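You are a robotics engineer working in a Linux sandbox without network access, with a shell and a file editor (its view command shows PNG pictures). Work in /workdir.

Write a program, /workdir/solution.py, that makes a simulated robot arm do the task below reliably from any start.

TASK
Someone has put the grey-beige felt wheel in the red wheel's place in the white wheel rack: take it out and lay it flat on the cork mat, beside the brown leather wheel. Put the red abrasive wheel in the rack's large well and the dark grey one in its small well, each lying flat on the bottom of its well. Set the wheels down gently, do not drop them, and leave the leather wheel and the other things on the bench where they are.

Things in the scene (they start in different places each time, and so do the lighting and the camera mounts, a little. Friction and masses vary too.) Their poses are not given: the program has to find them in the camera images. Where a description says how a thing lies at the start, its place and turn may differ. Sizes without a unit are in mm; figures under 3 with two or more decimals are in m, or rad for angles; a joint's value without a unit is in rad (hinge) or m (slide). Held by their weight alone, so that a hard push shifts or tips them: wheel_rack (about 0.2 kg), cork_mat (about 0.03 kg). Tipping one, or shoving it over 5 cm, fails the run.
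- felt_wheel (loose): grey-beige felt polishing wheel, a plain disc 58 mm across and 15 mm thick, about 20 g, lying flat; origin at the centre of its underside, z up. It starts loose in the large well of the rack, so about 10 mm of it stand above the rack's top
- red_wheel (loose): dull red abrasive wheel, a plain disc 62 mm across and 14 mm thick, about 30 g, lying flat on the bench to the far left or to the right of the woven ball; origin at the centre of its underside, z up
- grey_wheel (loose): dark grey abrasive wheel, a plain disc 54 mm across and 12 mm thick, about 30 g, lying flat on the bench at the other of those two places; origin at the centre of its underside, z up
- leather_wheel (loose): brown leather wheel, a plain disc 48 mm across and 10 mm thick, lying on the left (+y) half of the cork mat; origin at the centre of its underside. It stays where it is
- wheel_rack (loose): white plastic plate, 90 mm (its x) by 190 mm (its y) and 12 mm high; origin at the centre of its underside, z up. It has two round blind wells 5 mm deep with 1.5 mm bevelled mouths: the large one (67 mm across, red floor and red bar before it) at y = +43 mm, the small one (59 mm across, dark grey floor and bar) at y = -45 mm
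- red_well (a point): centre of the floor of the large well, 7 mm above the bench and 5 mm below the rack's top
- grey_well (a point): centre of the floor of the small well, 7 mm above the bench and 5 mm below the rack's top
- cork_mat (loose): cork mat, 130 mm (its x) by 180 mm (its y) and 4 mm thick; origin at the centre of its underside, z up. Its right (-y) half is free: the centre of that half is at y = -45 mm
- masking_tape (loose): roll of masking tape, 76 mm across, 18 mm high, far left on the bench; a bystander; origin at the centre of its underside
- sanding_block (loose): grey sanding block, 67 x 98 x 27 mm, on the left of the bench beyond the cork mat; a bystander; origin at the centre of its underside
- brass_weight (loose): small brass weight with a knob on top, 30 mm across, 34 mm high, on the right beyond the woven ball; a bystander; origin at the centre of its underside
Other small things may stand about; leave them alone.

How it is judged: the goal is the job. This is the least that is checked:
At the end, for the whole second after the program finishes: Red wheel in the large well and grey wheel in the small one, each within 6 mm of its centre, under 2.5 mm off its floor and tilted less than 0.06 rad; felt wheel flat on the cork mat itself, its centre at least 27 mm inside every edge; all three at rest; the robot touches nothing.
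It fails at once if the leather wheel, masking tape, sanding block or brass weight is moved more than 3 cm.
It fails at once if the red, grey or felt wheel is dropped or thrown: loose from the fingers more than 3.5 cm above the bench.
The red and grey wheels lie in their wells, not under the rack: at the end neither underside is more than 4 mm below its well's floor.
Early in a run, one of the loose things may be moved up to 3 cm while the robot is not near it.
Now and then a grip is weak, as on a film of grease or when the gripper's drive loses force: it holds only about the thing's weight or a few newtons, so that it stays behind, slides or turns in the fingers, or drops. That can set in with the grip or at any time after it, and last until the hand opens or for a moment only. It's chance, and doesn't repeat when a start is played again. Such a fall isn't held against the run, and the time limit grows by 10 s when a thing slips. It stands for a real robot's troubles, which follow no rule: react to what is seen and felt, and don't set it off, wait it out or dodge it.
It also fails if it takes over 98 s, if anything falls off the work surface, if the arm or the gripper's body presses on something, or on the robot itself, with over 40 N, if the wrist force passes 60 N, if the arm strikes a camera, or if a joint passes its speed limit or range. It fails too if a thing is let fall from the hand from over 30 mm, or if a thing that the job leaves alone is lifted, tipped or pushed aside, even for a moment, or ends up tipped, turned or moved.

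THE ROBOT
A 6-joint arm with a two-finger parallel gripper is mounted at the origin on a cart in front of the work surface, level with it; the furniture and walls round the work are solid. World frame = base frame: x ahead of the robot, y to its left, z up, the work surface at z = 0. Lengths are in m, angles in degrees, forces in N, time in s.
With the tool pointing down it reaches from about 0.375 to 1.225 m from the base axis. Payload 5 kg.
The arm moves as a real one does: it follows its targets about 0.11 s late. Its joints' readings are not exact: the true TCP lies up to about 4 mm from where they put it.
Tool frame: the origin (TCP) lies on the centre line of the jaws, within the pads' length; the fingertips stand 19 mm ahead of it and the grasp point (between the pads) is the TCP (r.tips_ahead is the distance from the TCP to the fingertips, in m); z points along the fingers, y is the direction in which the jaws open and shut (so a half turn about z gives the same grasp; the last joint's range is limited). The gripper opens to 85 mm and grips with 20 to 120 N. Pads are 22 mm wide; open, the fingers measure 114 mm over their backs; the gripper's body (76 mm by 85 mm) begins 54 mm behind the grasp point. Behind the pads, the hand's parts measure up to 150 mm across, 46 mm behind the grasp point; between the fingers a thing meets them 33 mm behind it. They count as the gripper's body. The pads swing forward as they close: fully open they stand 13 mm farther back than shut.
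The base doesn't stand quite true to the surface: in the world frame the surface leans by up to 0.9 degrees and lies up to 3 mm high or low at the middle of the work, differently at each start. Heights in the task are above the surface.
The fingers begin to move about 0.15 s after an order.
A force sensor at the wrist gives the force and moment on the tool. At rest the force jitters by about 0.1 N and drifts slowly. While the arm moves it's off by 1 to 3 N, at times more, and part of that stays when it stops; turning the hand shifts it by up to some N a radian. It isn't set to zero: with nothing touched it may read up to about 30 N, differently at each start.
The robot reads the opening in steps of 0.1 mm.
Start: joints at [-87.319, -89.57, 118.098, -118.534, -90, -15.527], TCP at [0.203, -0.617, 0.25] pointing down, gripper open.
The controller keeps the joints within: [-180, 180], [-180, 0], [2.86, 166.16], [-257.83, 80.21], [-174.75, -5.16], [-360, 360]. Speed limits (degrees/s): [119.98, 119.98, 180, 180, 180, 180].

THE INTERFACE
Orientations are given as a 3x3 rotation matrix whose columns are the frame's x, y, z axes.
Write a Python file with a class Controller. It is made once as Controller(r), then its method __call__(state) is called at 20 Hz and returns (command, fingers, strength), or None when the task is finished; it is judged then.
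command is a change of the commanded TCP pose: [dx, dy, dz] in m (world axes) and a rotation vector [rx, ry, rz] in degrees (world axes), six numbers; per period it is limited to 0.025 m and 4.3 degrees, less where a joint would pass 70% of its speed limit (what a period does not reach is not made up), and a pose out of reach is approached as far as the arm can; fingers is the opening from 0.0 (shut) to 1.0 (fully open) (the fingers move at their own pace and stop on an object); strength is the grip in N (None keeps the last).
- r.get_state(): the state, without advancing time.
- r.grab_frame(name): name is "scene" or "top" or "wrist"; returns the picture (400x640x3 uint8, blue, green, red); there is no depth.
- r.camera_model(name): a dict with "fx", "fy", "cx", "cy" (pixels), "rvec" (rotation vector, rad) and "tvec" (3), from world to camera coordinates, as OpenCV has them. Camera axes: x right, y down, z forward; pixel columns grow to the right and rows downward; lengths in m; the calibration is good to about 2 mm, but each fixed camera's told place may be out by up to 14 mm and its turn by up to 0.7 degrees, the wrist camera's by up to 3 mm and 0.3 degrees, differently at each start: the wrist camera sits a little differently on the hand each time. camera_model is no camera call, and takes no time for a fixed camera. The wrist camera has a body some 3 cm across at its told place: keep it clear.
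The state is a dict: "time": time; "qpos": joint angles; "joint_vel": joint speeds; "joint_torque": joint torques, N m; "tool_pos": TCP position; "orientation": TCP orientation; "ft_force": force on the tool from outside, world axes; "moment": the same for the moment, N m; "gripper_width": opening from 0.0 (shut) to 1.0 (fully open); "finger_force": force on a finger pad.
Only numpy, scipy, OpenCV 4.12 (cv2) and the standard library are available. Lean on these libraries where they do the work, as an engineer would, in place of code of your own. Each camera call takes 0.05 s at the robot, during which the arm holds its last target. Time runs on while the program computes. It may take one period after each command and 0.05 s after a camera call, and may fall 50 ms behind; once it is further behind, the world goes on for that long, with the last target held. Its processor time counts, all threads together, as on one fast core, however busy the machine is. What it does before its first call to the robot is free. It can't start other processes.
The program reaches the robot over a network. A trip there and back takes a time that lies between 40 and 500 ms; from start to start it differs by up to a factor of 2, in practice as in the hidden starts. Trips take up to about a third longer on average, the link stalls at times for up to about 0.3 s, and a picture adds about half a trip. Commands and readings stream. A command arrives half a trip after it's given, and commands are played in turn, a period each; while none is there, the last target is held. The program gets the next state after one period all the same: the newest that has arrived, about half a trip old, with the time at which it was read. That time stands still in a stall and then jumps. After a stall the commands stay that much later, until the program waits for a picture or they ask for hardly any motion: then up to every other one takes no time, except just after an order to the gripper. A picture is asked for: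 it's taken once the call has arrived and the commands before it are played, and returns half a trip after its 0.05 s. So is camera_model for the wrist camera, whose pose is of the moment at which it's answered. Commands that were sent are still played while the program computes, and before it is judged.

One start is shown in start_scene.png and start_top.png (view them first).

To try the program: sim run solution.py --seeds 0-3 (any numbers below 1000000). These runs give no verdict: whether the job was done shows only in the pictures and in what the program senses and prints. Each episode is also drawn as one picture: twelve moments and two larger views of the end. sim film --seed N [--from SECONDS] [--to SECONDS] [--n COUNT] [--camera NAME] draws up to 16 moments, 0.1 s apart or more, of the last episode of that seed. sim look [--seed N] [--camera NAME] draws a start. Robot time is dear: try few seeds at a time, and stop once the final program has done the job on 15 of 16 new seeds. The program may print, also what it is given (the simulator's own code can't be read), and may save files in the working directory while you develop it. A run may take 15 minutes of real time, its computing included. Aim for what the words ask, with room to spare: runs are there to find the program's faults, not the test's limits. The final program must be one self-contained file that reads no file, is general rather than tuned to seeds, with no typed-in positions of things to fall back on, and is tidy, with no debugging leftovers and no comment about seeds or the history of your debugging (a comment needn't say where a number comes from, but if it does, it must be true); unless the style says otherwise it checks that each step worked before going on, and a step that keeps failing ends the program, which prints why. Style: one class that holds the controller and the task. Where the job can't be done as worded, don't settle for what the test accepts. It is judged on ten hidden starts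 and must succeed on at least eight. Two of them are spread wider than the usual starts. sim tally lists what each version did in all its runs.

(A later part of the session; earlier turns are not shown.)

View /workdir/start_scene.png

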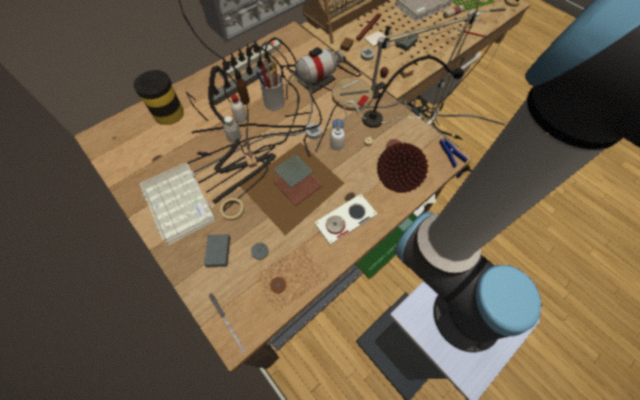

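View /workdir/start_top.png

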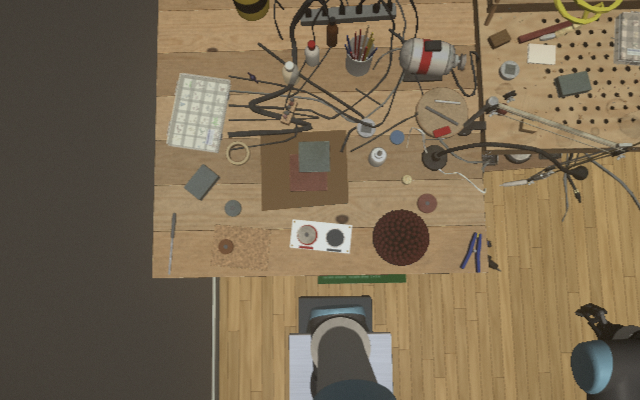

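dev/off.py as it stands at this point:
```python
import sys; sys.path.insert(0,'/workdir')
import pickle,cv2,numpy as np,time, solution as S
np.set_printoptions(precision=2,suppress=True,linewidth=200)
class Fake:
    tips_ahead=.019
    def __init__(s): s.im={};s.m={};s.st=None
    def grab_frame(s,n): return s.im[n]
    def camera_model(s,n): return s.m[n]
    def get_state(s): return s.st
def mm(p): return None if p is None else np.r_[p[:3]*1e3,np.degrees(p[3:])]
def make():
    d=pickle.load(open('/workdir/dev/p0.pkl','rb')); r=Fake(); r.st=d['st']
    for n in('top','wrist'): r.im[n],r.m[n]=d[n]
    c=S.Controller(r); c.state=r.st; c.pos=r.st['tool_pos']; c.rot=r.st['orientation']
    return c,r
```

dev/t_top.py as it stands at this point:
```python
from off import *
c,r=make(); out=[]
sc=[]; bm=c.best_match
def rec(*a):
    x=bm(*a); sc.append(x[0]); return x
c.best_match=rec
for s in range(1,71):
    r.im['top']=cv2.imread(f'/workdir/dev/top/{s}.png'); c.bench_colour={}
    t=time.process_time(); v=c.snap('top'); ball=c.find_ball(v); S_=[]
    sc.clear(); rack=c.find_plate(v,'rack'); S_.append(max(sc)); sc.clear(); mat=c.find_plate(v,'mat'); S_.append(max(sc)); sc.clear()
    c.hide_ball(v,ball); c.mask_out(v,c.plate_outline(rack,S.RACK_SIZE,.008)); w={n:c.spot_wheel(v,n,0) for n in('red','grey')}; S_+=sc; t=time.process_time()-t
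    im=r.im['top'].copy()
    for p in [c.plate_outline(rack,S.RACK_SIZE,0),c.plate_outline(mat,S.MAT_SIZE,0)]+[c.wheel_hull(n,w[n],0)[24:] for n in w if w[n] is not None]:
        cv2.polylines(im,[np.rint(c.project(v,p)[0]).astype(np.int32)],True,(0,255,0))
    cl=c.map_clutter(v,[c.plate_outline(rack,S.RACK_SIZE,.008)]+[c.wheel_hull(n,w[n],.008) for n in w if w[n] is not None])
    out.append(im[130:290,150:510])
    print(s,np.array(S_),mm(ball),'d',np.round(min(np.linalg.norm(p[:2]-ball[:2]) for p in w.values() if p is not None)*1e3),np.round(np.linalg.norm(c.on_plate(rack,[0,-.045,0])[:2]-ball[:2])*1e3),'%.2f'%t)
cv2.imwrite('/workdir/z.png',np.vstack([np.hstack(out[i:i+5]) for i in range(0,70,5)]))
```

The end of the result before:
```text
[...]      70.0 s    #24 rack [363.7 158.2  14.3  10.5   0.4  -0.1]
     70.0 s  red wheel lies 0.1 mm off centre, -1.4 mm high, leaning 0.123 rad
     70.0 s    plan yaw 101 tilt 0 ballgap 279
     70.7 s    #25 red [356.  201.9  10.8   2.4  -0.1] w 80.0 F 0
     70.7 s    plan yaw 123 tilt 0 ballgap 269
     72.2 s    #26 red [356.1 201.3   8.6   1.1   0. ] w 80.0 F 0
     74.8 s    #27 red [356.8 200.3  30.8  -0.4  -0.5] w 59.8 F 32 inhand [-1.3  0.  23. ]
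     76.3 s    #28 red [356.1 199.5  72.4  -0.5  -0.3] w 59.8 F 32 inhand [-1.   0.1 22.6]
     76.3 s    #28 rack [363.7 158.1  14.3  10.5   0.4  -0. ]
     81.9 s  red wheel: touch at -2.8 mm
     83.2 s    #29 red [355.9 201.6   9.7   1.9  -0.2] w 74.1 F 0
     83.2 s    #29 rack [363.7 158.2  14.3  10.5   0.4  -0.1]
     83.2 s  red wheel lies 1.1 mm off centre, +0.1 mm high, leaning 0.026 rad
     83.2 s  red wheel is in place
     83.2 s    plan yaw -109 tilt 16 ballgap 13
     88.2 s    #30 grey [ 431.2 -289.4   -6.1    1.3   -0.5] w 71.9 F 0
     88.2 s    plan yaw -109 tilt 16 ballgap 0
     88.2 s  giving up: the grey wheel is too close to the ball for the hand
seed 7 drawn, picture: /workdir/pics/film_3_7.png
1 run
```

```bash
cd /workdir; cat > dev/sheet.py <<'E'
import pickle,cv2,numpy as np,glob,sys
f=sorted(glob.glob('/workdir/dev/runs/*.pkl'))[int(sys.argv[1])]
P,log,_=pickle.load(open(f,'rb')); I=[int(x) for x in sys.argv[2:]] or range(len(P))
L=[]
for i in I: im=P[i][1].copy(); cv2.putText(im,str(i),(5,25),0,.8,(255,255,255),2); L.append(im)
while len(L)%3: L.append(L[0]*0)
cv2.imwrite('/workdir/z.png',np.vstack([np.hstack(L[i:i+3]) for i in range(0,len(L),3)]))
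E
python3 dev/sheet.py -1 1 2 3 4 6 7 11 12 13 16 17 18 19 23 30
python3 -c "
import pickle,glob,numpy as np
np.set_printoptions(precision=1,suppress=True,linewidth=200)
P,log,_=pickle.load(open(sorted(glob.glob('dev/runs/*.pkl'))[-1],'rb'))
for st,c,f in log:
  t=st['time']
  if 7.3<t<9 or 13.8<t<15.8 or 54<t<55.7: print('%.2f'%t,c*1e3,st['tool_pos']*1e3,st['ft_force'],'%.1f %.1f'%(st['gripper_width']*85,st['finger_force']),round(f*1e3))
"
```

View /workdir/z.png

```text
7.36 [420.7 201.7  64.4] [420.7 201.7  66.1] [-1.1 -4.7  0.4] 76.0 0.0 76
7.39 [420.7 201.7  62.7] [420.7 201.7  66.1] [-1.  -4.7  0.5] 76.0 0.0 76
7.45 [420.7 201.7  60.3] [420.7 201.7  66.1] [-1.1 -4.9  0.7] 76.0 0.0 76
7.52 [420.7 201.8  58. ] [420.8 201.7  65.6] [-1.2 -4.6  0.9] 76.0 0.0 76
7.56 [420.7 201.8  55.7] [420.8 201.7  64.9] [-0.9 -4.7  0.9] 76.0 0.0 76
7.61 [420.7 201.8  53.4] [420.8 201.7  63.7] [-1.2 -4.4  0.9] 76.0 0.0 76
7.67 [420.7 201.9  51.1] [420.8 201.7  61.7] [-1.  -4.   0.3] 76.0 0.0 76
7.71 [420.7 201.9  48.7] [420.8 201.8  60.1] [-0.8 -4.7  0.7] 76.0 0.0 76
7.76 [420.7 201.9  46.4] [420.8 201.8  57.9] [-1.1 -4.5  0.3] 76.0 0.0 76
7.82 [420.7 202.   44.1] [420.8 201.8  55.2] [-0.5 -4.3  0.1] 76.0 0.0 76
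7.86 [420.7 202.   41.8] [420.8 201.8  53.3] [-0.6 -4.4  0.8] 76.0 0.0 76
7.91 [420.7 202.1  39.5] [420.7 201.9  51. ] [-1.1 -4.5  0.5] 76.0 0.0 76
7.96 [420.7 202.1  37.7] [420.7 201.9  48.7] [-1.1 -4.9  0.8] 76.0 0.0 76
8.02 [420.7 202.1  36.6] [420.7 202.   45.9] [-1.4 -4.9  1.1] 76.0 0.0 76
8.06 [420.8 202.1  36. ] [420.8 202.   44. ] [-1.8 -4.5  0.9] 76.0 0.0 76
8.11 [420.8 202.1  36. ] [420.8 202.   41.7] [-1.1 -4.6 -0. ] 76.0 0.0 76
8.17 [420.8 202.1  36. ] [420.7 202.   39.3] [-1.8 -4.5 -0.4] 76.0 0.0 76
8.22 [420.8 202.1  36. ] [420.7 202.1  37.8] [-1.  -4.6  0.2] 76.0 0.0 76
8.26 [420.8 202.1  36. ] [420.7 202.1  36.9] [-1.1 -5.1  0.3] 76.0 0.0 76
8.32 [420.8 202.1  36. ] [420.7 202.1  36.2] [-1.4 -4.7  0.1] 76.0 0.0 46
8.35 [420.8 202.1  36. ] [420.7 202.1  36.1] [-0.8 -4.9 -0. ] 76.0 0.0 46
8.41 [420.8 202.1  36. ] [420.7 202.1  36. ] [-1.3 -4.5  0.5] 76.0 0.0 46
8.47 [420.8 202.1  36. ] [420.7 202.1  36. ] [-0.9 -4.7  0.3] 76.0 0.0 46
8.50 [420.8 202.1  36. ] [420.7 202.1  36. ] [-1.  -4.8  0.4] 76.0 0.0 46
8.54 [420.8 202.1  36. ] [420.7 202.1  36. ] [-1.  -4.8  0.6] 76.0 0.0 46
8.61 [420.8 202.1  36. ] [420.8 202.1  36. ] [-1.  -5.   0.4] 70.2 0.0 46
8.66 [420.8 202.1  36. ] [420.8 202.1  36. ] [-0.9 -4.8  0.5] 63.3 0.0 46
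8.71 [420.8 202.1  36. ] [420.8 202.1  36. ] [-2.  -5.2  8. ] 56.0 8.6 46
8.77 [420.8 202.1  36. ] [422.5 202.1  37.1] [ 3.3 -7.2 45.1] 48.1 23.4 46
8.81 [420.8 202.1  36. ] [423.4 202.2  37.6] [ 4.2 -4.7 30.1] 46.1 14.6 76
8.86 [420.8 202.1  36. ] [423.3 202.2  37.6] [ 2.6 -4.5 19.2] 46.1 8.9 76
8.92 [420.8 202.1  36. ] [421.7 202.2  36.6] [-1.6 -5.2 -0.2] 45.9 0.0 76
8.94 [420.8 202.1  36. ] [421.2 202.1  36.3] [-1.8 -4.7  0.3] 45.9 0.0 76
13.82 [351.4 199.5  35. ] [350.9 199.1  47.2] [-1.  -5.7  0.5] 76.0 0.0 76
13.89 [351.5 199.6  32.7] [351.  199.2  44.1] [-1.  -5.7 -0.5] 76.0 0.0 76
13.95 [351.6 199.6  30.9] [351.1 199.3  41.4] [-1.3 -5.6 -0.1] 76.0 0.0 76
14.00 [351.6 199.7  29.8] [351.2 199.4  39.1] [-1.  -5.7 -0.1] 76.0 0.0 76
14.04 [351.6 199.7  29.2] [351.3 199.4  37.2] [-1.3 -6.4  0. ] 76.0 0.0 76
14.10 [351.6 199.7  29.2] [351.4 199.5  34.5] [-0.8 -5.5  0.4] 76.0 0.0 76
14.14 [351.6 199.7  29.2] [351.5 199.6  32.9] [-1.  -5.5  0.6] 76.0 0.0 76
14.19 [351.6 199.7  29.2] [351.5 199.6  31.2] [-0.8 -5.9  0.7] 76.0 0.0 76
14.23 [351.6 199.7  29.2] [351.5 199.7  30.2] [-1.1 -5.6  0.2] 76.0 0.0 76
14.28 [351.6 199.7  29.2] [351.5 199.7  29.6] [-0.9 -5.3  0.2] 76.0 0.0 76
14.34 [351.6 199.7  29.2] [351.6 199.7  29.3] [-0.7 -5.8  0.3] 76.0 0.0 46
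14.40 [351.6 199.7  29.2] [351.6 199.7  29.2] [-0.6 -5.6  0.5] 76.0 0.0 46
14.44 [351.6 199.7  29.2] [351.6 199.7  29.2] [-0.7 -5.8  0.4] 76.0 0.0 46
14.49 [351.6 199.7  29.2] [351.6 199.7  29.2] [-1.  -5.7  0.4] 76.0 0.0 46
14.54 [351.6 199.7  29.2] [351.6 199.7  29.2] [-0.8 -5.7  0.4] 76.0 0.0 46
14.59 [351.6 199.7  29.2] [351.6 199.7  29.2] [-0.7 -5.6  0.6] 76.0 0.0 46
14.65 [351.6 199.7  29.2] [351.6 199.7  29.2] [-0.8 -5.7  0.5] 69.1 0.0 46
14.70 [351.6 199.7  29.2] [351.6 199.7  29.2] [-0.8 -5.7  0.3] 62.0 0.0 46
14.75 [351.6 199.7  29.2] [351.7 199.7  29.3] [-3.4 -5.9 15.6] 55.7 29.4 46
14.78 [351.6 199.7  29.2] [352.  199.7  29.4] [-3.1 -5.9 11.4] 55.1 29.5 46
14.84 [351.6 199.7  29.2] [352.1 199.8  29.5] [-3.3 -6.  12.3] 54.8 29.2 46
14.90 [351.6 199.7  29.2] [352.1 199.8  29.5] [-3.7 -5.9 13. ] 54.7 29.1 46
14.93 [351.6 199.7  29.2] [352.1 199.8  29.5] [-3.9 -5.9 12.8] 54.7 29.1 46
15.00 [351.6 199.7  29.2] [351.7 199.7  29.3] [-0.7 -5.6  0.1] 55.0 24.4 46
15.05 [351.6 199.7  29.2] [351.7 199.7  29.2] [-0.6 -5.7  0.2] 56.3 4.6 46
15.10 [351.6 199.7  29.2] [351.6 199.7  29.2] [-0.8 -5.6  0.2] 57.4 1.0 46
15.15 [351.6 199.7  29.2] [351.6 199.7  29.2] [-0.7 -5.5  0.2] 57.5 0.8 46
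15.20 [351.6 199.7  29.2] [351.6 199.7  29.2] [-0.6 -5.6  0.3] 57.5 0.8 46
15.22 [351.6 199.7  29.2] [351.6 199.7  29.2] [-0.6 -5.7  0.3] 57.5 0.8 46
15.30 [351.6 199.7  29.9] [351.6 199.7  29.2] [-0.9 -5.7  0.4] 57.5 0.8 46
15.35 [351.6 199.7  31.3] [351.6 199.7  29.2] [-0.7 -5.8  0.3] 57.5 0.8 46
15.40 [351.6 199.7  33.4] [351.6 199.7  29.2] [-0.9 -5.6  0.5] 57.5 0.9 46
15.45 [351.6 199.7  36.1] [351.6 199.7  29.3] [-0.7 -5.3 -0.1] 57.4 1.0 46
15.48 [351.6 199.7  38.9] [351.6 199.7  29.5] [-0.7 -5.5 -0. ] 57.4 1.0 46
15.54 [351.6 199.7  41.7] [351.6 199.7  30.5] [-1.2 -5.5 -0.1] 57.4 1.0 46
15.60 [351.6 199.7  44.5] [351.5 199.7  32.4] [-1.3 -5.6 -0.4] 57.4 1.0 46
15.64 [351.6 199.7  47.2] [351.5 199.7  34.2] [-1.  -6.2  0.1] 57.2 1.0 46
15.70 [351.6 199.7  50. ] [351.6 199.7  37.2] [ 0.2 -5.6 -0.1] 56.0 0.0 46
15.74 [351.6 199.7  52.1] [351.6 199.7  39.5] [-0.  -5.9 -0.4] 49.9 0.0 46
54.05 [355.7 201.   29.7] [355.7 201.   30.3] [-1.2 -5.2  0.2] 60.1 32.4 50
54.11 [355.7 201.   29.6] [355.7 201.   30.2] [-1.2 -5.2  0.5] 60.1 32.4 50
54.14 [355.7 201.   29.5] [355.7 201.   30.1] [-1.1 -5.2  0.2] 60.1 32.4 50
54.20 [355.7 201.   29.3] [355.7 201.   29.9] [-1.  -5.   0.1] 60.1 32.4 50
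54.25 [355.7 201.   29.2] [355.7 201.   29.8] [-1.1 -5.2  0.1] 60.1 32.4 50
54.30 [355.7 201.   29.1] [355.7 201.   29.7] [-1.  -5.2 -0.2] 60.1 32.4 50
54.35 [355.7 201.   29. ] [355.7 201.   29.6] [-0.9 -5.3  0.1] 60.1 32.4 50
54.40 [355.7 201.   28.8] [355.7 201.   29.4] [-0.9 -5.1  0.2] 60.1 32.4 50
54.46 [355.7 201.   28.7] [355.7 201.   29.3] [-1.1 -5.2  0. ] 60.1 32.4 50
54.50 [355.7 201.   28.6] [355.7 201.   29.2] [-1.2 -5.2  0.1] 60.1 32.4 50
54.55 [355.7 201.   28.5] [355.7 201.   29.1] [-1.2 -5.2  0.2] 60.1 32.4 50
54.61 [355.7 201.   28.3] [355.7 201.   28.9] [-1.  -5.3  0.2] 60.1 32.4 50
54.65 [355.7 201.   28.2] [355.7 201.   28.8] [-1.1 -5.3  0.1] 60.1 32.4 50
54.71 [355.7 201.   28.1] [355.7 201.   28.7] [-1.1 -5.2  0. ] 60.1 32.4 50
54.75 [355.7 201.   28. ] [355.7 201.   28.6] [-1.  -5.3  0. ] 60.1 32.4 50
54.80 [355.7 201.   27.8] [355.7 201.   28.4] [-0.9 -5.5 -0.2] 60.1 32.4 50
54.82 [355.7 201.   27.8] [355.7 201.   28.4] [-1.  -5.4 -0.3] 60.1 32.4 50
54.82 [355.7 201.   27.8] [355.7 201.   28.4] [-1.  -5.4 -0.3] 60.1 32.4 50
54.95 [355.7 201.   27.6] [355.7 201.   28.1] [-1.3 -5.6  1. ] 60.1 32.5 50
54.99 [355.7 201.   27.5] [355.8 201.   28.1] [-1.2 -5.6  1.1] 60.1 32.5 50
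55.05 [355.7 201.   27.4] [355.8 201.   28. ] [-1.3 -5.5  1.5] 60.1 32.6 50
55.10 [355.7 201.   27.4] [355.8 201.   28. ] [-1.5 -5.5  2.8] 60.1 32.7 50
55.16 [355.7 201.   27.9] [355.9 201.   27.9] [-1.9 -5.5  4.3] 60.1 32.9 50
55.19 [355.7 201.   27.9] [355.9 201.   27.9] [-2.2 -5.6  6.3] 60.1 33.0 74
55.26 [355.7 201.   27.9] [356.1 201.   27.8] [-2.7 -5.8  9.8] 60.1 33.3 74
55.31 [355.7 201.   27.9] [356.2 201.   27.8] [-2.  -5.5  7.6] 60.1 33.1 74
55.36 [355.7 201.   27.9] [356.1 201.   27.9] [-0.4 -5.1  2.4] 60.1 32.7 74
55.39 [355.7 201.   27.9] [356. 201.  28.] [-0.8 -5.   2.1] 60.1 32.6 74
55.39 [355.7 201.   27.9] [356. 201.  28.] [-0.8 -5.   2.1] 60.1 32.6 74
55.51 [355.7 201.   27.9] [355.8 201.   27.9] [-1.1 -5.   0.2] 68.1 0.0 74
55.56 [355.7 201.   30.3] [355.7 201.   27.9] [-1.1 -5.1  0.4] 73.6 0.0 74
55.61 [355.7 201.   35.1] [355.7 201.   27.9] [-0.8 -5.2  0.2] 73.9 0.0 74
55.65 [355.7 201.   42.3] [355.7 201.   27.9] [-1.  -5.1  0.3] 74.1 0.0 74
```

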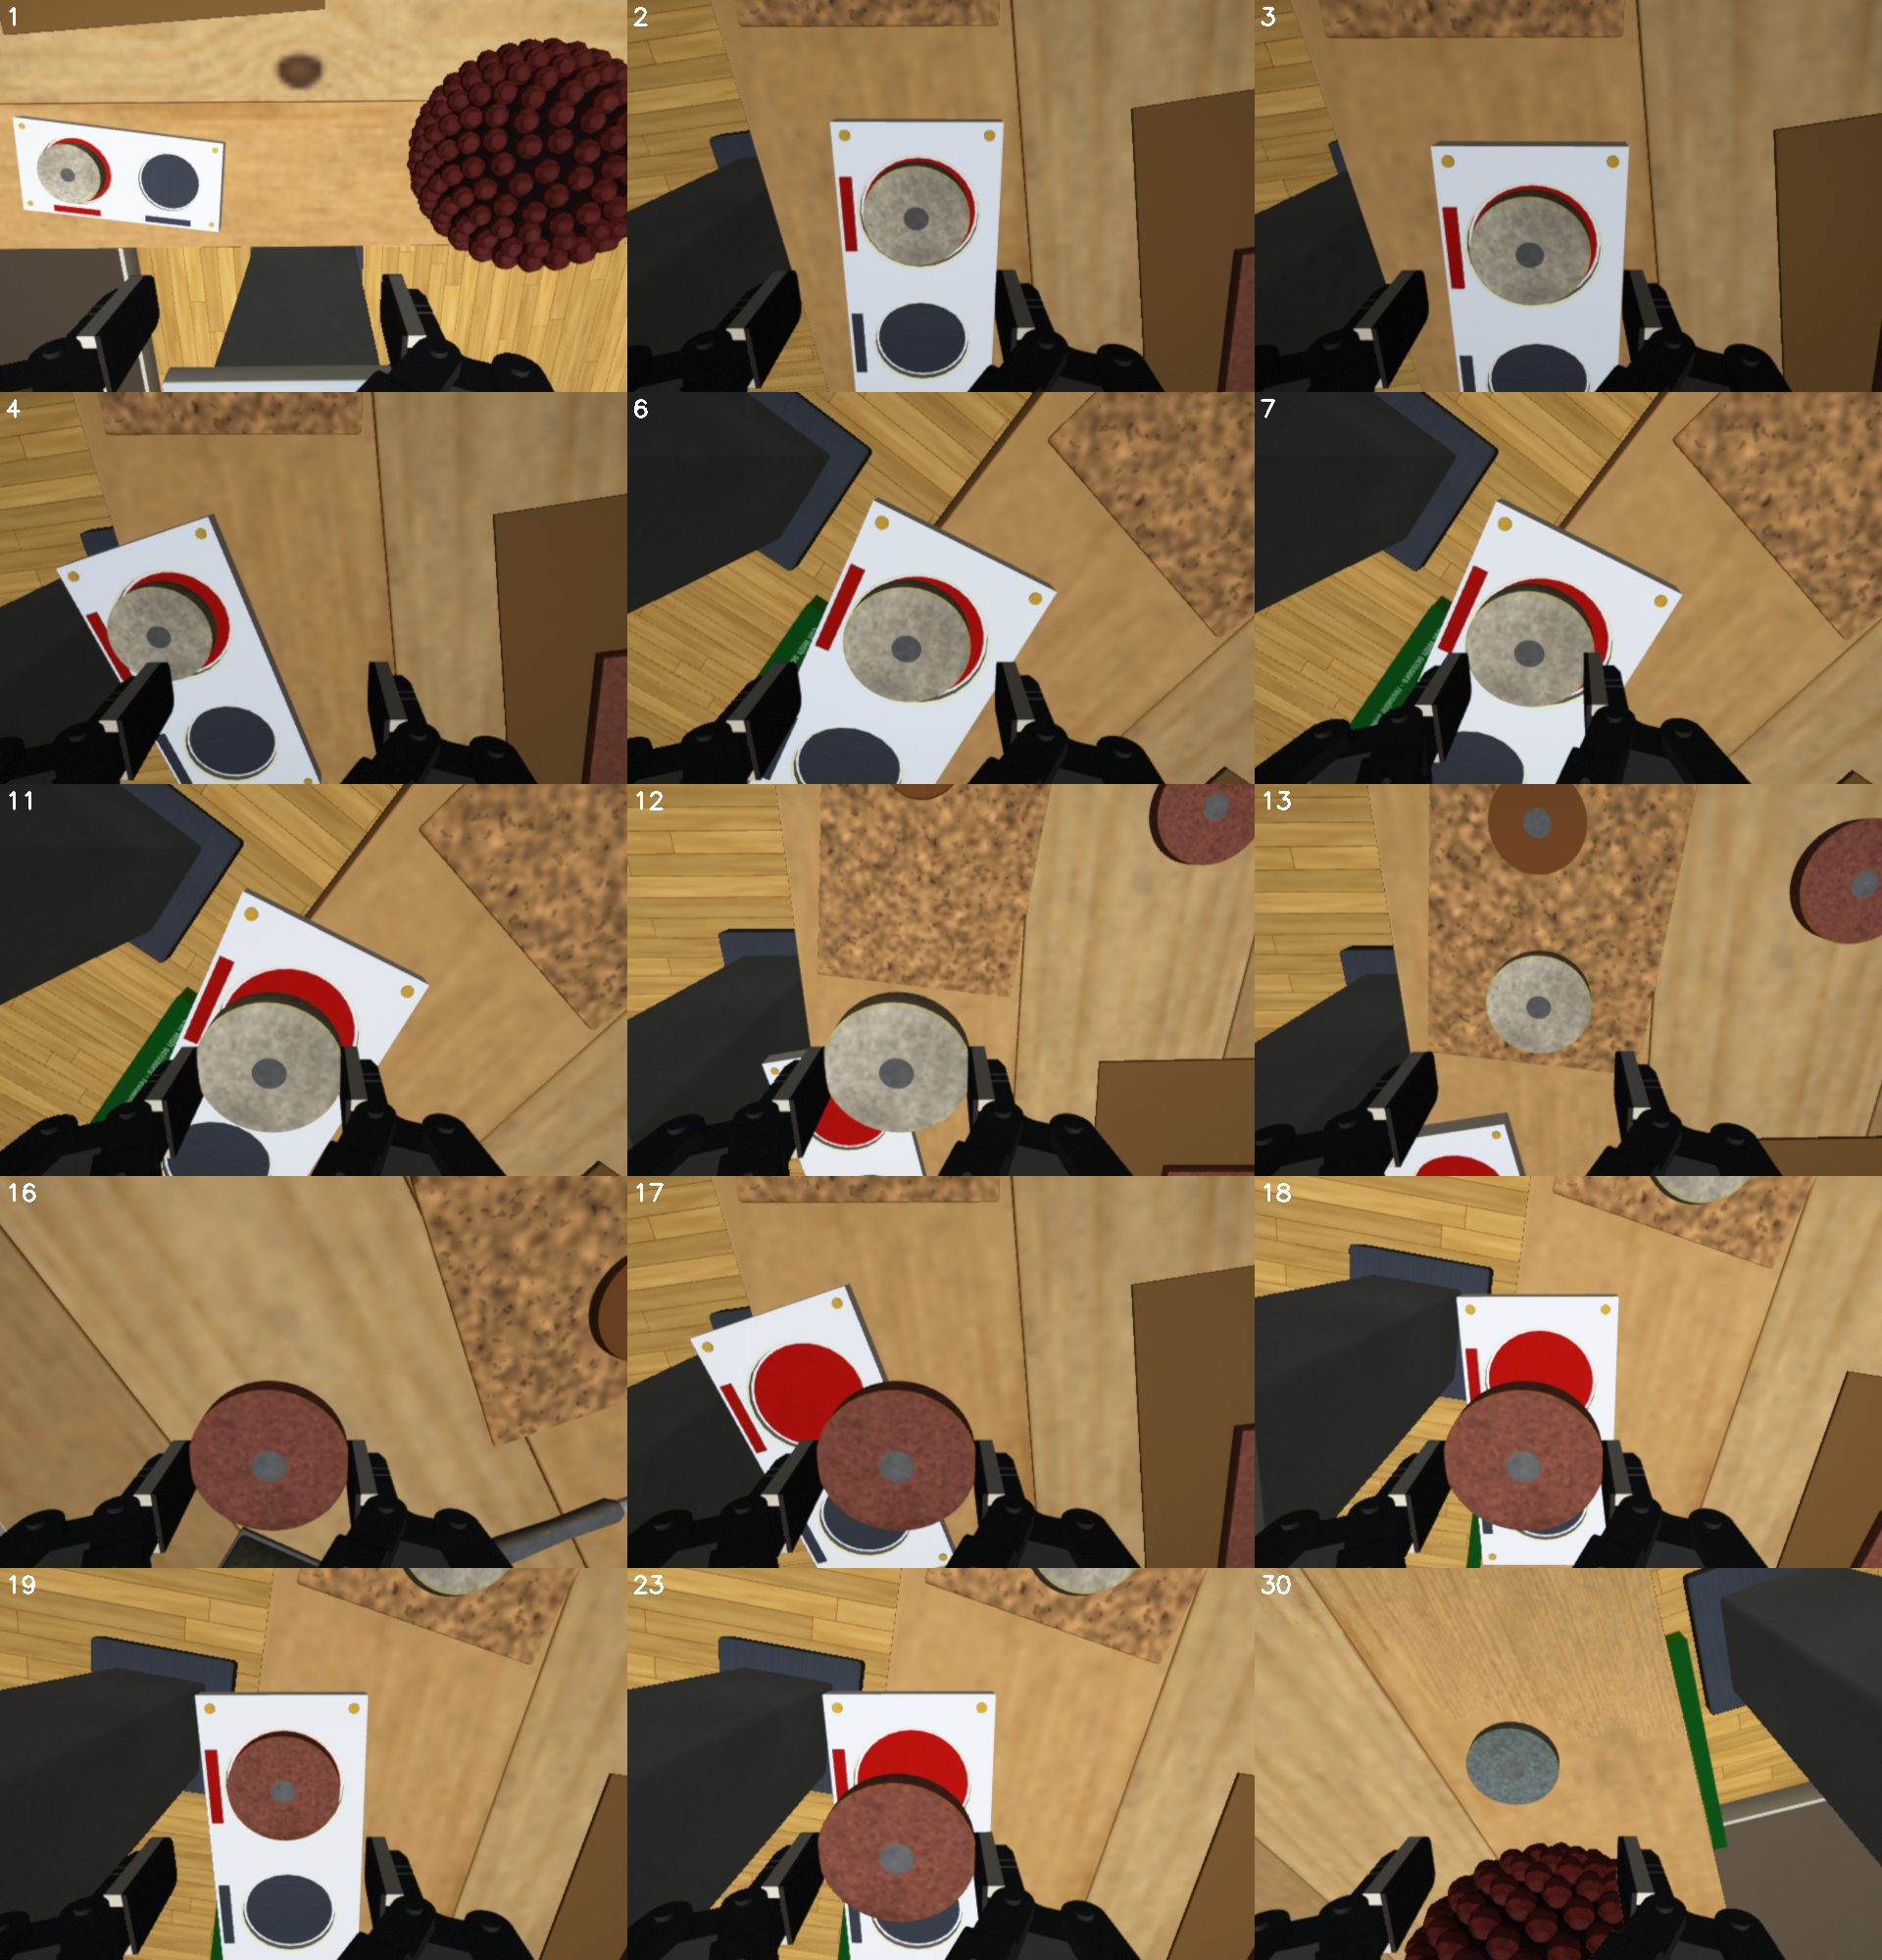

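```bash
cd /workdir/dev; cat >> off.py <<'E'
import glob
from types import SimpleNamespace as NS
def load(k):
    P,log,cam=pickle.load(open(sorted(glob.glob('/workdir/dev/runs/*.pkl'))[k],'rb')); r=Fake(); c=S.Controller(r); c.camera=NS(**cam)
    def view(i):
        n,im,st,K,R,C=P[i]; r.im[n]=im; r.st=st; c.pos=st['tool_pos']; c.rot=st['orientation']
        r.m[n]=dict(fx=K[0,0],fy=K[1,1],cx=K[0,2],cy=K[1,2],rvec=cv2.Rodrigues(R.T)[0].ravel(),tvec=-R.T@C); return c.snap(n)
    view(0);view(1)
    return c,view,P,log
E
cat > t_m.py <<'E'
from off import *
c,view,P,log=load(0); print(c.camera.matrix,c.camera.centre)
out=[]
for i,n,g in ((15,'red',(581.8,408.7,3.1)),(16,'red',(582.1,409.1,26.9)),(10,'felt',(352,198.8,7.4)),(11,'felt',(352.3,198.5,30.6)),(26,'red',(356.1,201.3,8.6)),(30,'grey',(431.2,-289.4,-6.1))):
    v=view(i); p=c.fit_wheel(v,n,np.r_[np.array(g)/1e3,0,0]); R,T,C=S.RADIUS[n],S.THICKNESS[n],S.CHAMFER; print(mm(p))
    e=c.project(v,c.on_wheel(p,np.vstack([c.circle(48)*a+[0,0,b] for a,b in((R,T-C),(R-C,T),(R,C),(S.HUB_RADIUS,T))])))[0]
    ctr=e.mean(0).astype(int); h=int(np.ptp(e[:,0])*.58); k=640/(2*h); o=ctr-h
    z=cv2.resize(P[i][1][o[1]:o[1]+2*h,o[0]:o[0]+2*h],(640,640),interpolation=cv2.INTER_CUBIC)
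    for j,q in enumerate(e): cv2.circle(z,tuple(((q-o+.5)*k).astype(int).tolist()),1,[(0,255,0),(255,0,0),(255,255,0),(0,255,0)][j//48],-1)
    out.append(z)
cv2.imwrite('../z.png',np.vstack([np.hstack(out[:3]),np.hstack(out[3:])]))
# straightness of long edges
import scipy.ndimage as N
def line(i,a,b):
    im=P[i][1].astype(np.float32); a=np.array(a,float);b=np.array(b,float);t=np.linspace(0,1,80);d=(b-a)/np.linalg.norm(b-a);n=np.array([-d[1],d[0]]);s=np.arange(-20,21)/2
    g=(a+t[:,None,None]*(b-a)+s[None,:,None]*n).astype(np.float32); pr=cv2.remap(im,g,None,1); st=np.linalg.norm(N.gaussian_filter1d(pr,2,axis=1,order=1),axis=2)**4
    y=(st*s).sum(1)/st.sum(1); co=np.polyfit(t,y,2); print(i,'sag px',co[0]/4,'rms',np.std(y-np.polyval(co,t)))
line(1,(2,35),(325,10)); line(2,(517,115),(529,300)); line(13,(118,5),(156,265)); line(16,(8,62),(180,268))
print(mm(c.find_ball(view(1))),mm(c.find_ball(view(0))),mm(c.find_ball(view(30))))
E
python3 t_m.py; python3 t_top.py | awk '{print $(NF-2)}' | sort -n | head -24 | xargs;  python3 t_top.py 2>&1 | tail -3
```

View /workdir/z.png

```text
[[398.17   0.   324.28]
 [  0.   398.17 200.  ]
 [  0.     0.     1.  ]] [ 0.08  0.02 -0.12]
[581.83 408.68   3.15   0.78  -0.65]
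[582.12 409.09  26.92   1.18  -1.12]
[352.02 198.83   7.4    0.06  -0.5 ]
[352.3  198.49  30.53  -0.51  -0.66]
[355.69 202.44  10.19   1.55  -0.05]
[ 431.22 -289.44   -6.12    1.31   -0.45]
1 sag px -0.5178334023621681 rms 0.7515120358994923
2 sag px 0.08286075180764026 rms 0.17174833954502766
13 sag px -0.2965142309014105 rms 0.6347132823206784
16 sag px -0.5394704339566125 rms 0.45553746134081236
[ 443.83 -189.78   83.25] [ 445.71 -188.56   80.43] [ 443.5  -187.58   81.42]
114.0 115.0 117.0 128.0 131.0 133.0 137.0 140.0 145.0 151.0 152.0 159.0 167.0 174.0 179.0 181.0 181.0 184.0 191.0 197.0 206.0 210.0 216.0 222.0
    rot = Rotation.from_rotvec([0, 0, pose[3]])
                                      ~~~~^^^
TypeError: 'NoneType' object is not subscriptable
Traceback (most recent call last):
  File "/workdir/dev/t_top.py", line 13, in <module>
    for p in [c.plate_outline(rack,S.RACK_SIZE,0),c.plate_outline(mat,S.MAT_SIZE,0)]+[c.wheel_hull(n,w[n],0)[24:] for n in w if w[n] is not None]:
                                                  ~~~~~~~~~~~~~~~^^^^^^^^^^^^^^^^^^
  File "/workdir/solution.py", line 359, in plate_outline
    return self.on_plate(pose, [[-x, -y, 0], [x, -y, 0], [x, y, 0], [-x, y, 0]])
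           ~~~~~~~~~~~~~^^^^^^^^^^^^^^^^^^^^^^^^^^^^^^^^^^^^^^^^^^^^^^^^^^^^^^^^
  File "/workdir/solution.py", line 352, in on_plate
    rot = Rotation.from_rotvec([0, 0, pose[3]])
                                      ~~~~^^^
TypeError: 'NoneType' object is not subscriptable
```

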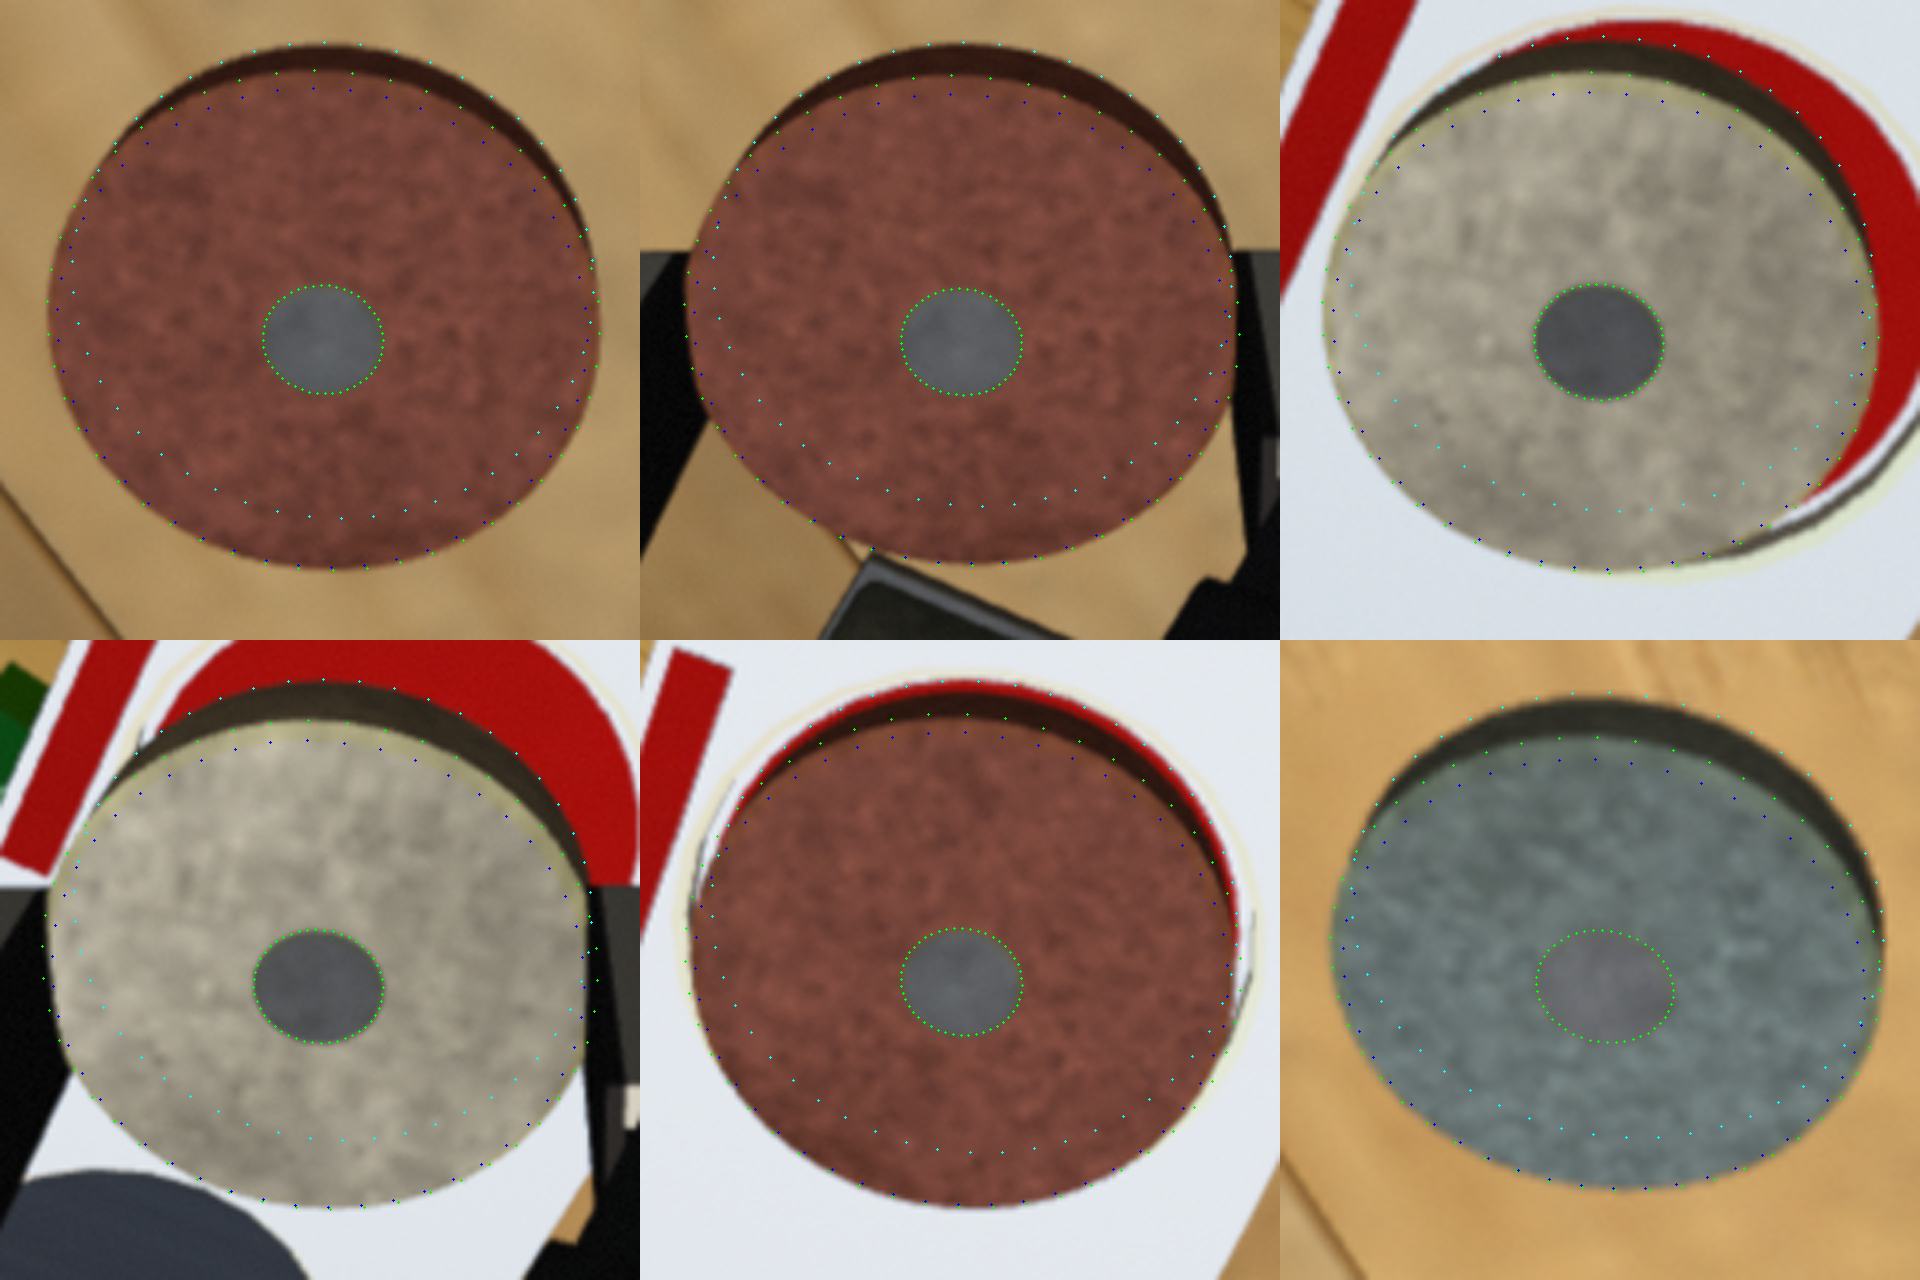

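```bash
cd /workdir/dev; cat > t_r.py <<'E'
from off import *
c,view,P,log=load(0)
def ring(v,k,n):
    o=c.circle(60); p=o*S.FLOOR_RADIUS[n]+[0,S.WELL_Y[n],-.005]
    px,nr,st,iv=c.edge_profiles(v,c.on_plate(k,p),c.on_plate(k,p+.001*o),.0015,1); sc=np.linalg.norm(c.project(v,c.on_plate(k,p+.001*o))[0]-px,axis=1)
    w=st**6; d=((w*np.arange(st.shape[1])).sum(1)/w.sum(1)-st.shape[1]//2)/2/sc
    return np.where(iv,d,np.nan)[::5]
def both(c,v,g,i,names):
    c.filled={'red','grey'}; k=c.measure_rack(v,np.array(g),.02); c.filled={'red'}; print(i,round(c.r.st['tool_pos'][2]*1e3),mm(k),mm(c.measure_rack(v,np.array(g),.02)))
    for n in names: print('   ',n,ring(v,k,n))
for i in (1,2,3): both(c,view(i),[.41,.152,.014,-.13],i,['grey'])
for i in (5,6,8,9,10,13,19,20,21,26):
    try: both(c,view(i),[.363,.158,.014,.18],i,['grey'] if i in(19,) else [])
    except Exception as e: print(i,e)
v=view(23); p=np.r_[.3561,.2001,.0732,0,0]; c.mask_out(v,c.wheel_hull('red',p,.002)); both(c,v,[.363,.158,.014,.18],23,['red'])
for st,p,f in log:
    if 60<st['time']<61.3 or 68.2<st['time']<68.9: print('%.2f'%st['time'],st['tool_pos']*1e3,st['ft_force'],'%.1f %.1f'%(st['gripper_width']*85,st['finger_force']))
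E
python3 t_r.py
```

```text
1 250 [409.71 152.48  17.12  -7.41  -0.01   0.45] [409.62 152.61  16.82  -7.43   0.05   0.4 ]
    grey [-0.75 -0.8  -0.57 -0.48 -0.42 -0.86 -1.06 -1.01 -0.77 -0.59 -0.57 -0.54]
2 95 [413.76 154.15  14.51  -7.55   0.03  -0.01] [413.69 154.18  14.18  -7.62   0.37  -0.03]
    grey [-0.32 -0.19 -0.67 -0.84 -0.53  0.   -0.12 -0.45 -0.83 -0.82 -0.65 -0.55]
3 66 [413.88 154.34  14.25  -7.55   0.04  -0.03] [413.87 154.42  15.49  -7.34  -0.7   -1.51]
    grey [-0.34 -0.45 -1.33 -1.27 -0.86 -0.05 -0.06   nan   nan   nan   nan   nan]
5 95 [363.12 158.07  14.34  10.73   0.19  -0.  ] [363.14 158.08  14.35  10.73   0.36  -0.05]
6 57 [363.81 158.73  14.24  10.65   0.02   0.01] [363.78 158.67  14.69  10.6   -0.37   0.07]
8 95 [363.83 158.46  14.39  10.64   0.26  -0.04] [363.86 158.45  14.34  10.66   0.32   0.04]
9 95 [363.28 158.    14.3   10.66   0.23  -0.01] [363.3  158.01  14.33  10.67   0.38  -0.05]
10 57 [363.92 158.63  14.22  10.58   0.02  -0.02] [363.92 158.6   14.3   10.57  -0.06  -0.  ]
13 95 None None
19 95 [363.79 158.18  14.53  10.63   0.03   0.  ] [363.69 158.17  14.23  10.55   0.35   0.01]
    grey [-0.45 -0.41 -1.02 -0.97 -0.47 -0.03 -0.17 -0.43 -0.67 -0.66 -0.65 -0.56]
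20 95 [363.81 158.13  14.37  10.59   0.13   0.  ] [363.78 158.14  14.25  10.55   0.36  -0.  ]
21 57 [364.13 158.65  14.22  10.51  -0.    -0.  ] [364.09 158.57  14.74  10.44  -0.51   0.02]
26 59 [364.14 158.65  14.26  10.52   0.    -0.01] [364.07 158.53  15.03  10.4   -0.74   0.05]
23 95 [363.83 158.16  14.78  10.59   0.02  -0.  ] [363.72 158.19  14.36  10.5    0.43   0.02]
    red [-0.44 -0.49 -0.43 -0.36 -0.47 -0.44   nan   nan   nan   nan   nan   nan]
60.05 [356.1  201.74  28.77] [-0.56 -5.41 -0.29] 80.0 0.0
60.09 [356.11 201.75  28.54] [-0.75 -5.57  0.29] 80.0 0.0
60.17 [356.14 201.76  28.41] [-0.62 -5.89  0.27] 80.0 0.0
60.21 [356.14 201.76  28.4 ] [-0.58 -5.62  0.31] 80.0 0.0
60.27 [356.17 201.76  28.41] [-0.6  -5.51  0.17] 80.0 0.0
60.31 [356.16 201.76  28.4 ] [-0.7  -5.64  0.44] 80.0 0.0
60.36 [356.18 201.77  28.41] [-0.77 -5.64  0.31] 74.3 0.0
60.42 [356.17 201.76  28.4 ] [-0.77 -5.53  0.3 ] 66.3 0.0
60.47 [356.27 201.78  28.47] [-3.94 -5.78 20.78] 60.2 28.3
60.51 [356.66 201.8   28.72] [-2.74 -5.87 11.7 ] 60.1 29.7
60.52 [356.66 201.81  28.72] [-2.79 -5.99 11.51] 60.1 29.7
60.52 [356.66 201.81  28.72] [-2.79 -5.99 11.51] 60.1 29.7
60.52 [356.66 201.81  28.72] [-2.79 -5.99 11.51] 60.1 29.7
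60.71 [356.67 201.81  28.74] [-2.48 -5.93 11.  ] 60.1 29.9
60.76 [356.67 201.81  28.74] [-2.66 -5.89 10.86] 60.1 29.9
60.81 [356.67 201.81  28.74] [-2.68 -6.05 10.93] 60.1 29.9
60.86 [356.67 201.81  28.74] [-2.74 -5.97 10.97] 60.1 29.9
60.92 [356.63 201.8   28.81] [ 0.08 -5.44  4.93] 59.9 31.2
60.96 [356.43 201.78  29.03] [-0.74 -5.87 -0.42] 59.9 32.4
61.01 [356.16 201.75  29.79] [-1.08 -5.7  -0.42] 59.9 32.4
61.07 [356.08 201.75  31.6 ] [-1.49 -5.77 -0.85] 59.9 32.4
61.12 [356.07 201.75  33.83] [-1.24 -4.62  0.04] 59.9 32.4
61.16 [356.1  201.75  35.97] [-0.75 -5.18  0.  ] 59.9 32.4
61.22 [356.13 201.76  39.13] [-1.05 -4.91 -0.64] 59.9 32.4
61.26 [356.15 201.76  41.43] [-0.56 -5.68 -0.19] 59.9 32.4
61.29 [356.16 201.76  43.28] [-0.58 -5.49 -0.49] 59.9 32.4
68.25 [355.57 200.85  29.75] [-0.9  -5.38 -0.13] 59.9 32.4
68.29 [355.57 200.85  29.65] [-0.89 -5.29  0.09] 59.9 32.4
68.35 [355.56 200.85  29.5 ] [-1.13 -5.3   0.13] 59.9 32.4
68.40 [355.56 200.85  29.37] [-1.25 -5.44 -0.11] 59.9 32.4
68.45 [355.56 200.85  29.24] [-1.31 -5.36  0.01] 59.9 32.4
68.49 [355.56 200.85  29.14] [-1.09 -5.23  0.15] 59.9 32.4
68.54 [355.57 200.85  29.02] [-1.2  -5.26  0.29] 59.9 32.4
68.59 [355.6  200.85  28.91] [-1.89 -5.41  4.25] 59.9 32.8
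68.65 [355.73 200.86  28.85] [-2.53 -5.54  7.65] 59.9 33.1
68.70 [355.84 200.87  28.81] [-3.03 -5.61 10.48] 59.9 33.3
68.74 [355.92 200.88  28.8 ] [-3.11 -5.59 10.7 ] 59.9 33.4
68.80 [355.91 200.88  28.91] [-0.61 -5.25  2.91] 59.9 32.7
68.84 [355.8  200.87  28.95] [-0.72 -5.47  1.26] 59.9 32.6
/workdir/dev/t_r.py:6: RuntimeWarning: invalid value encountered in divide
  w=st**6; d=((w*np.arange(st.shape[1])).sum(1)/w.sum(1)-st.shape[1]//2)/2/sc
```

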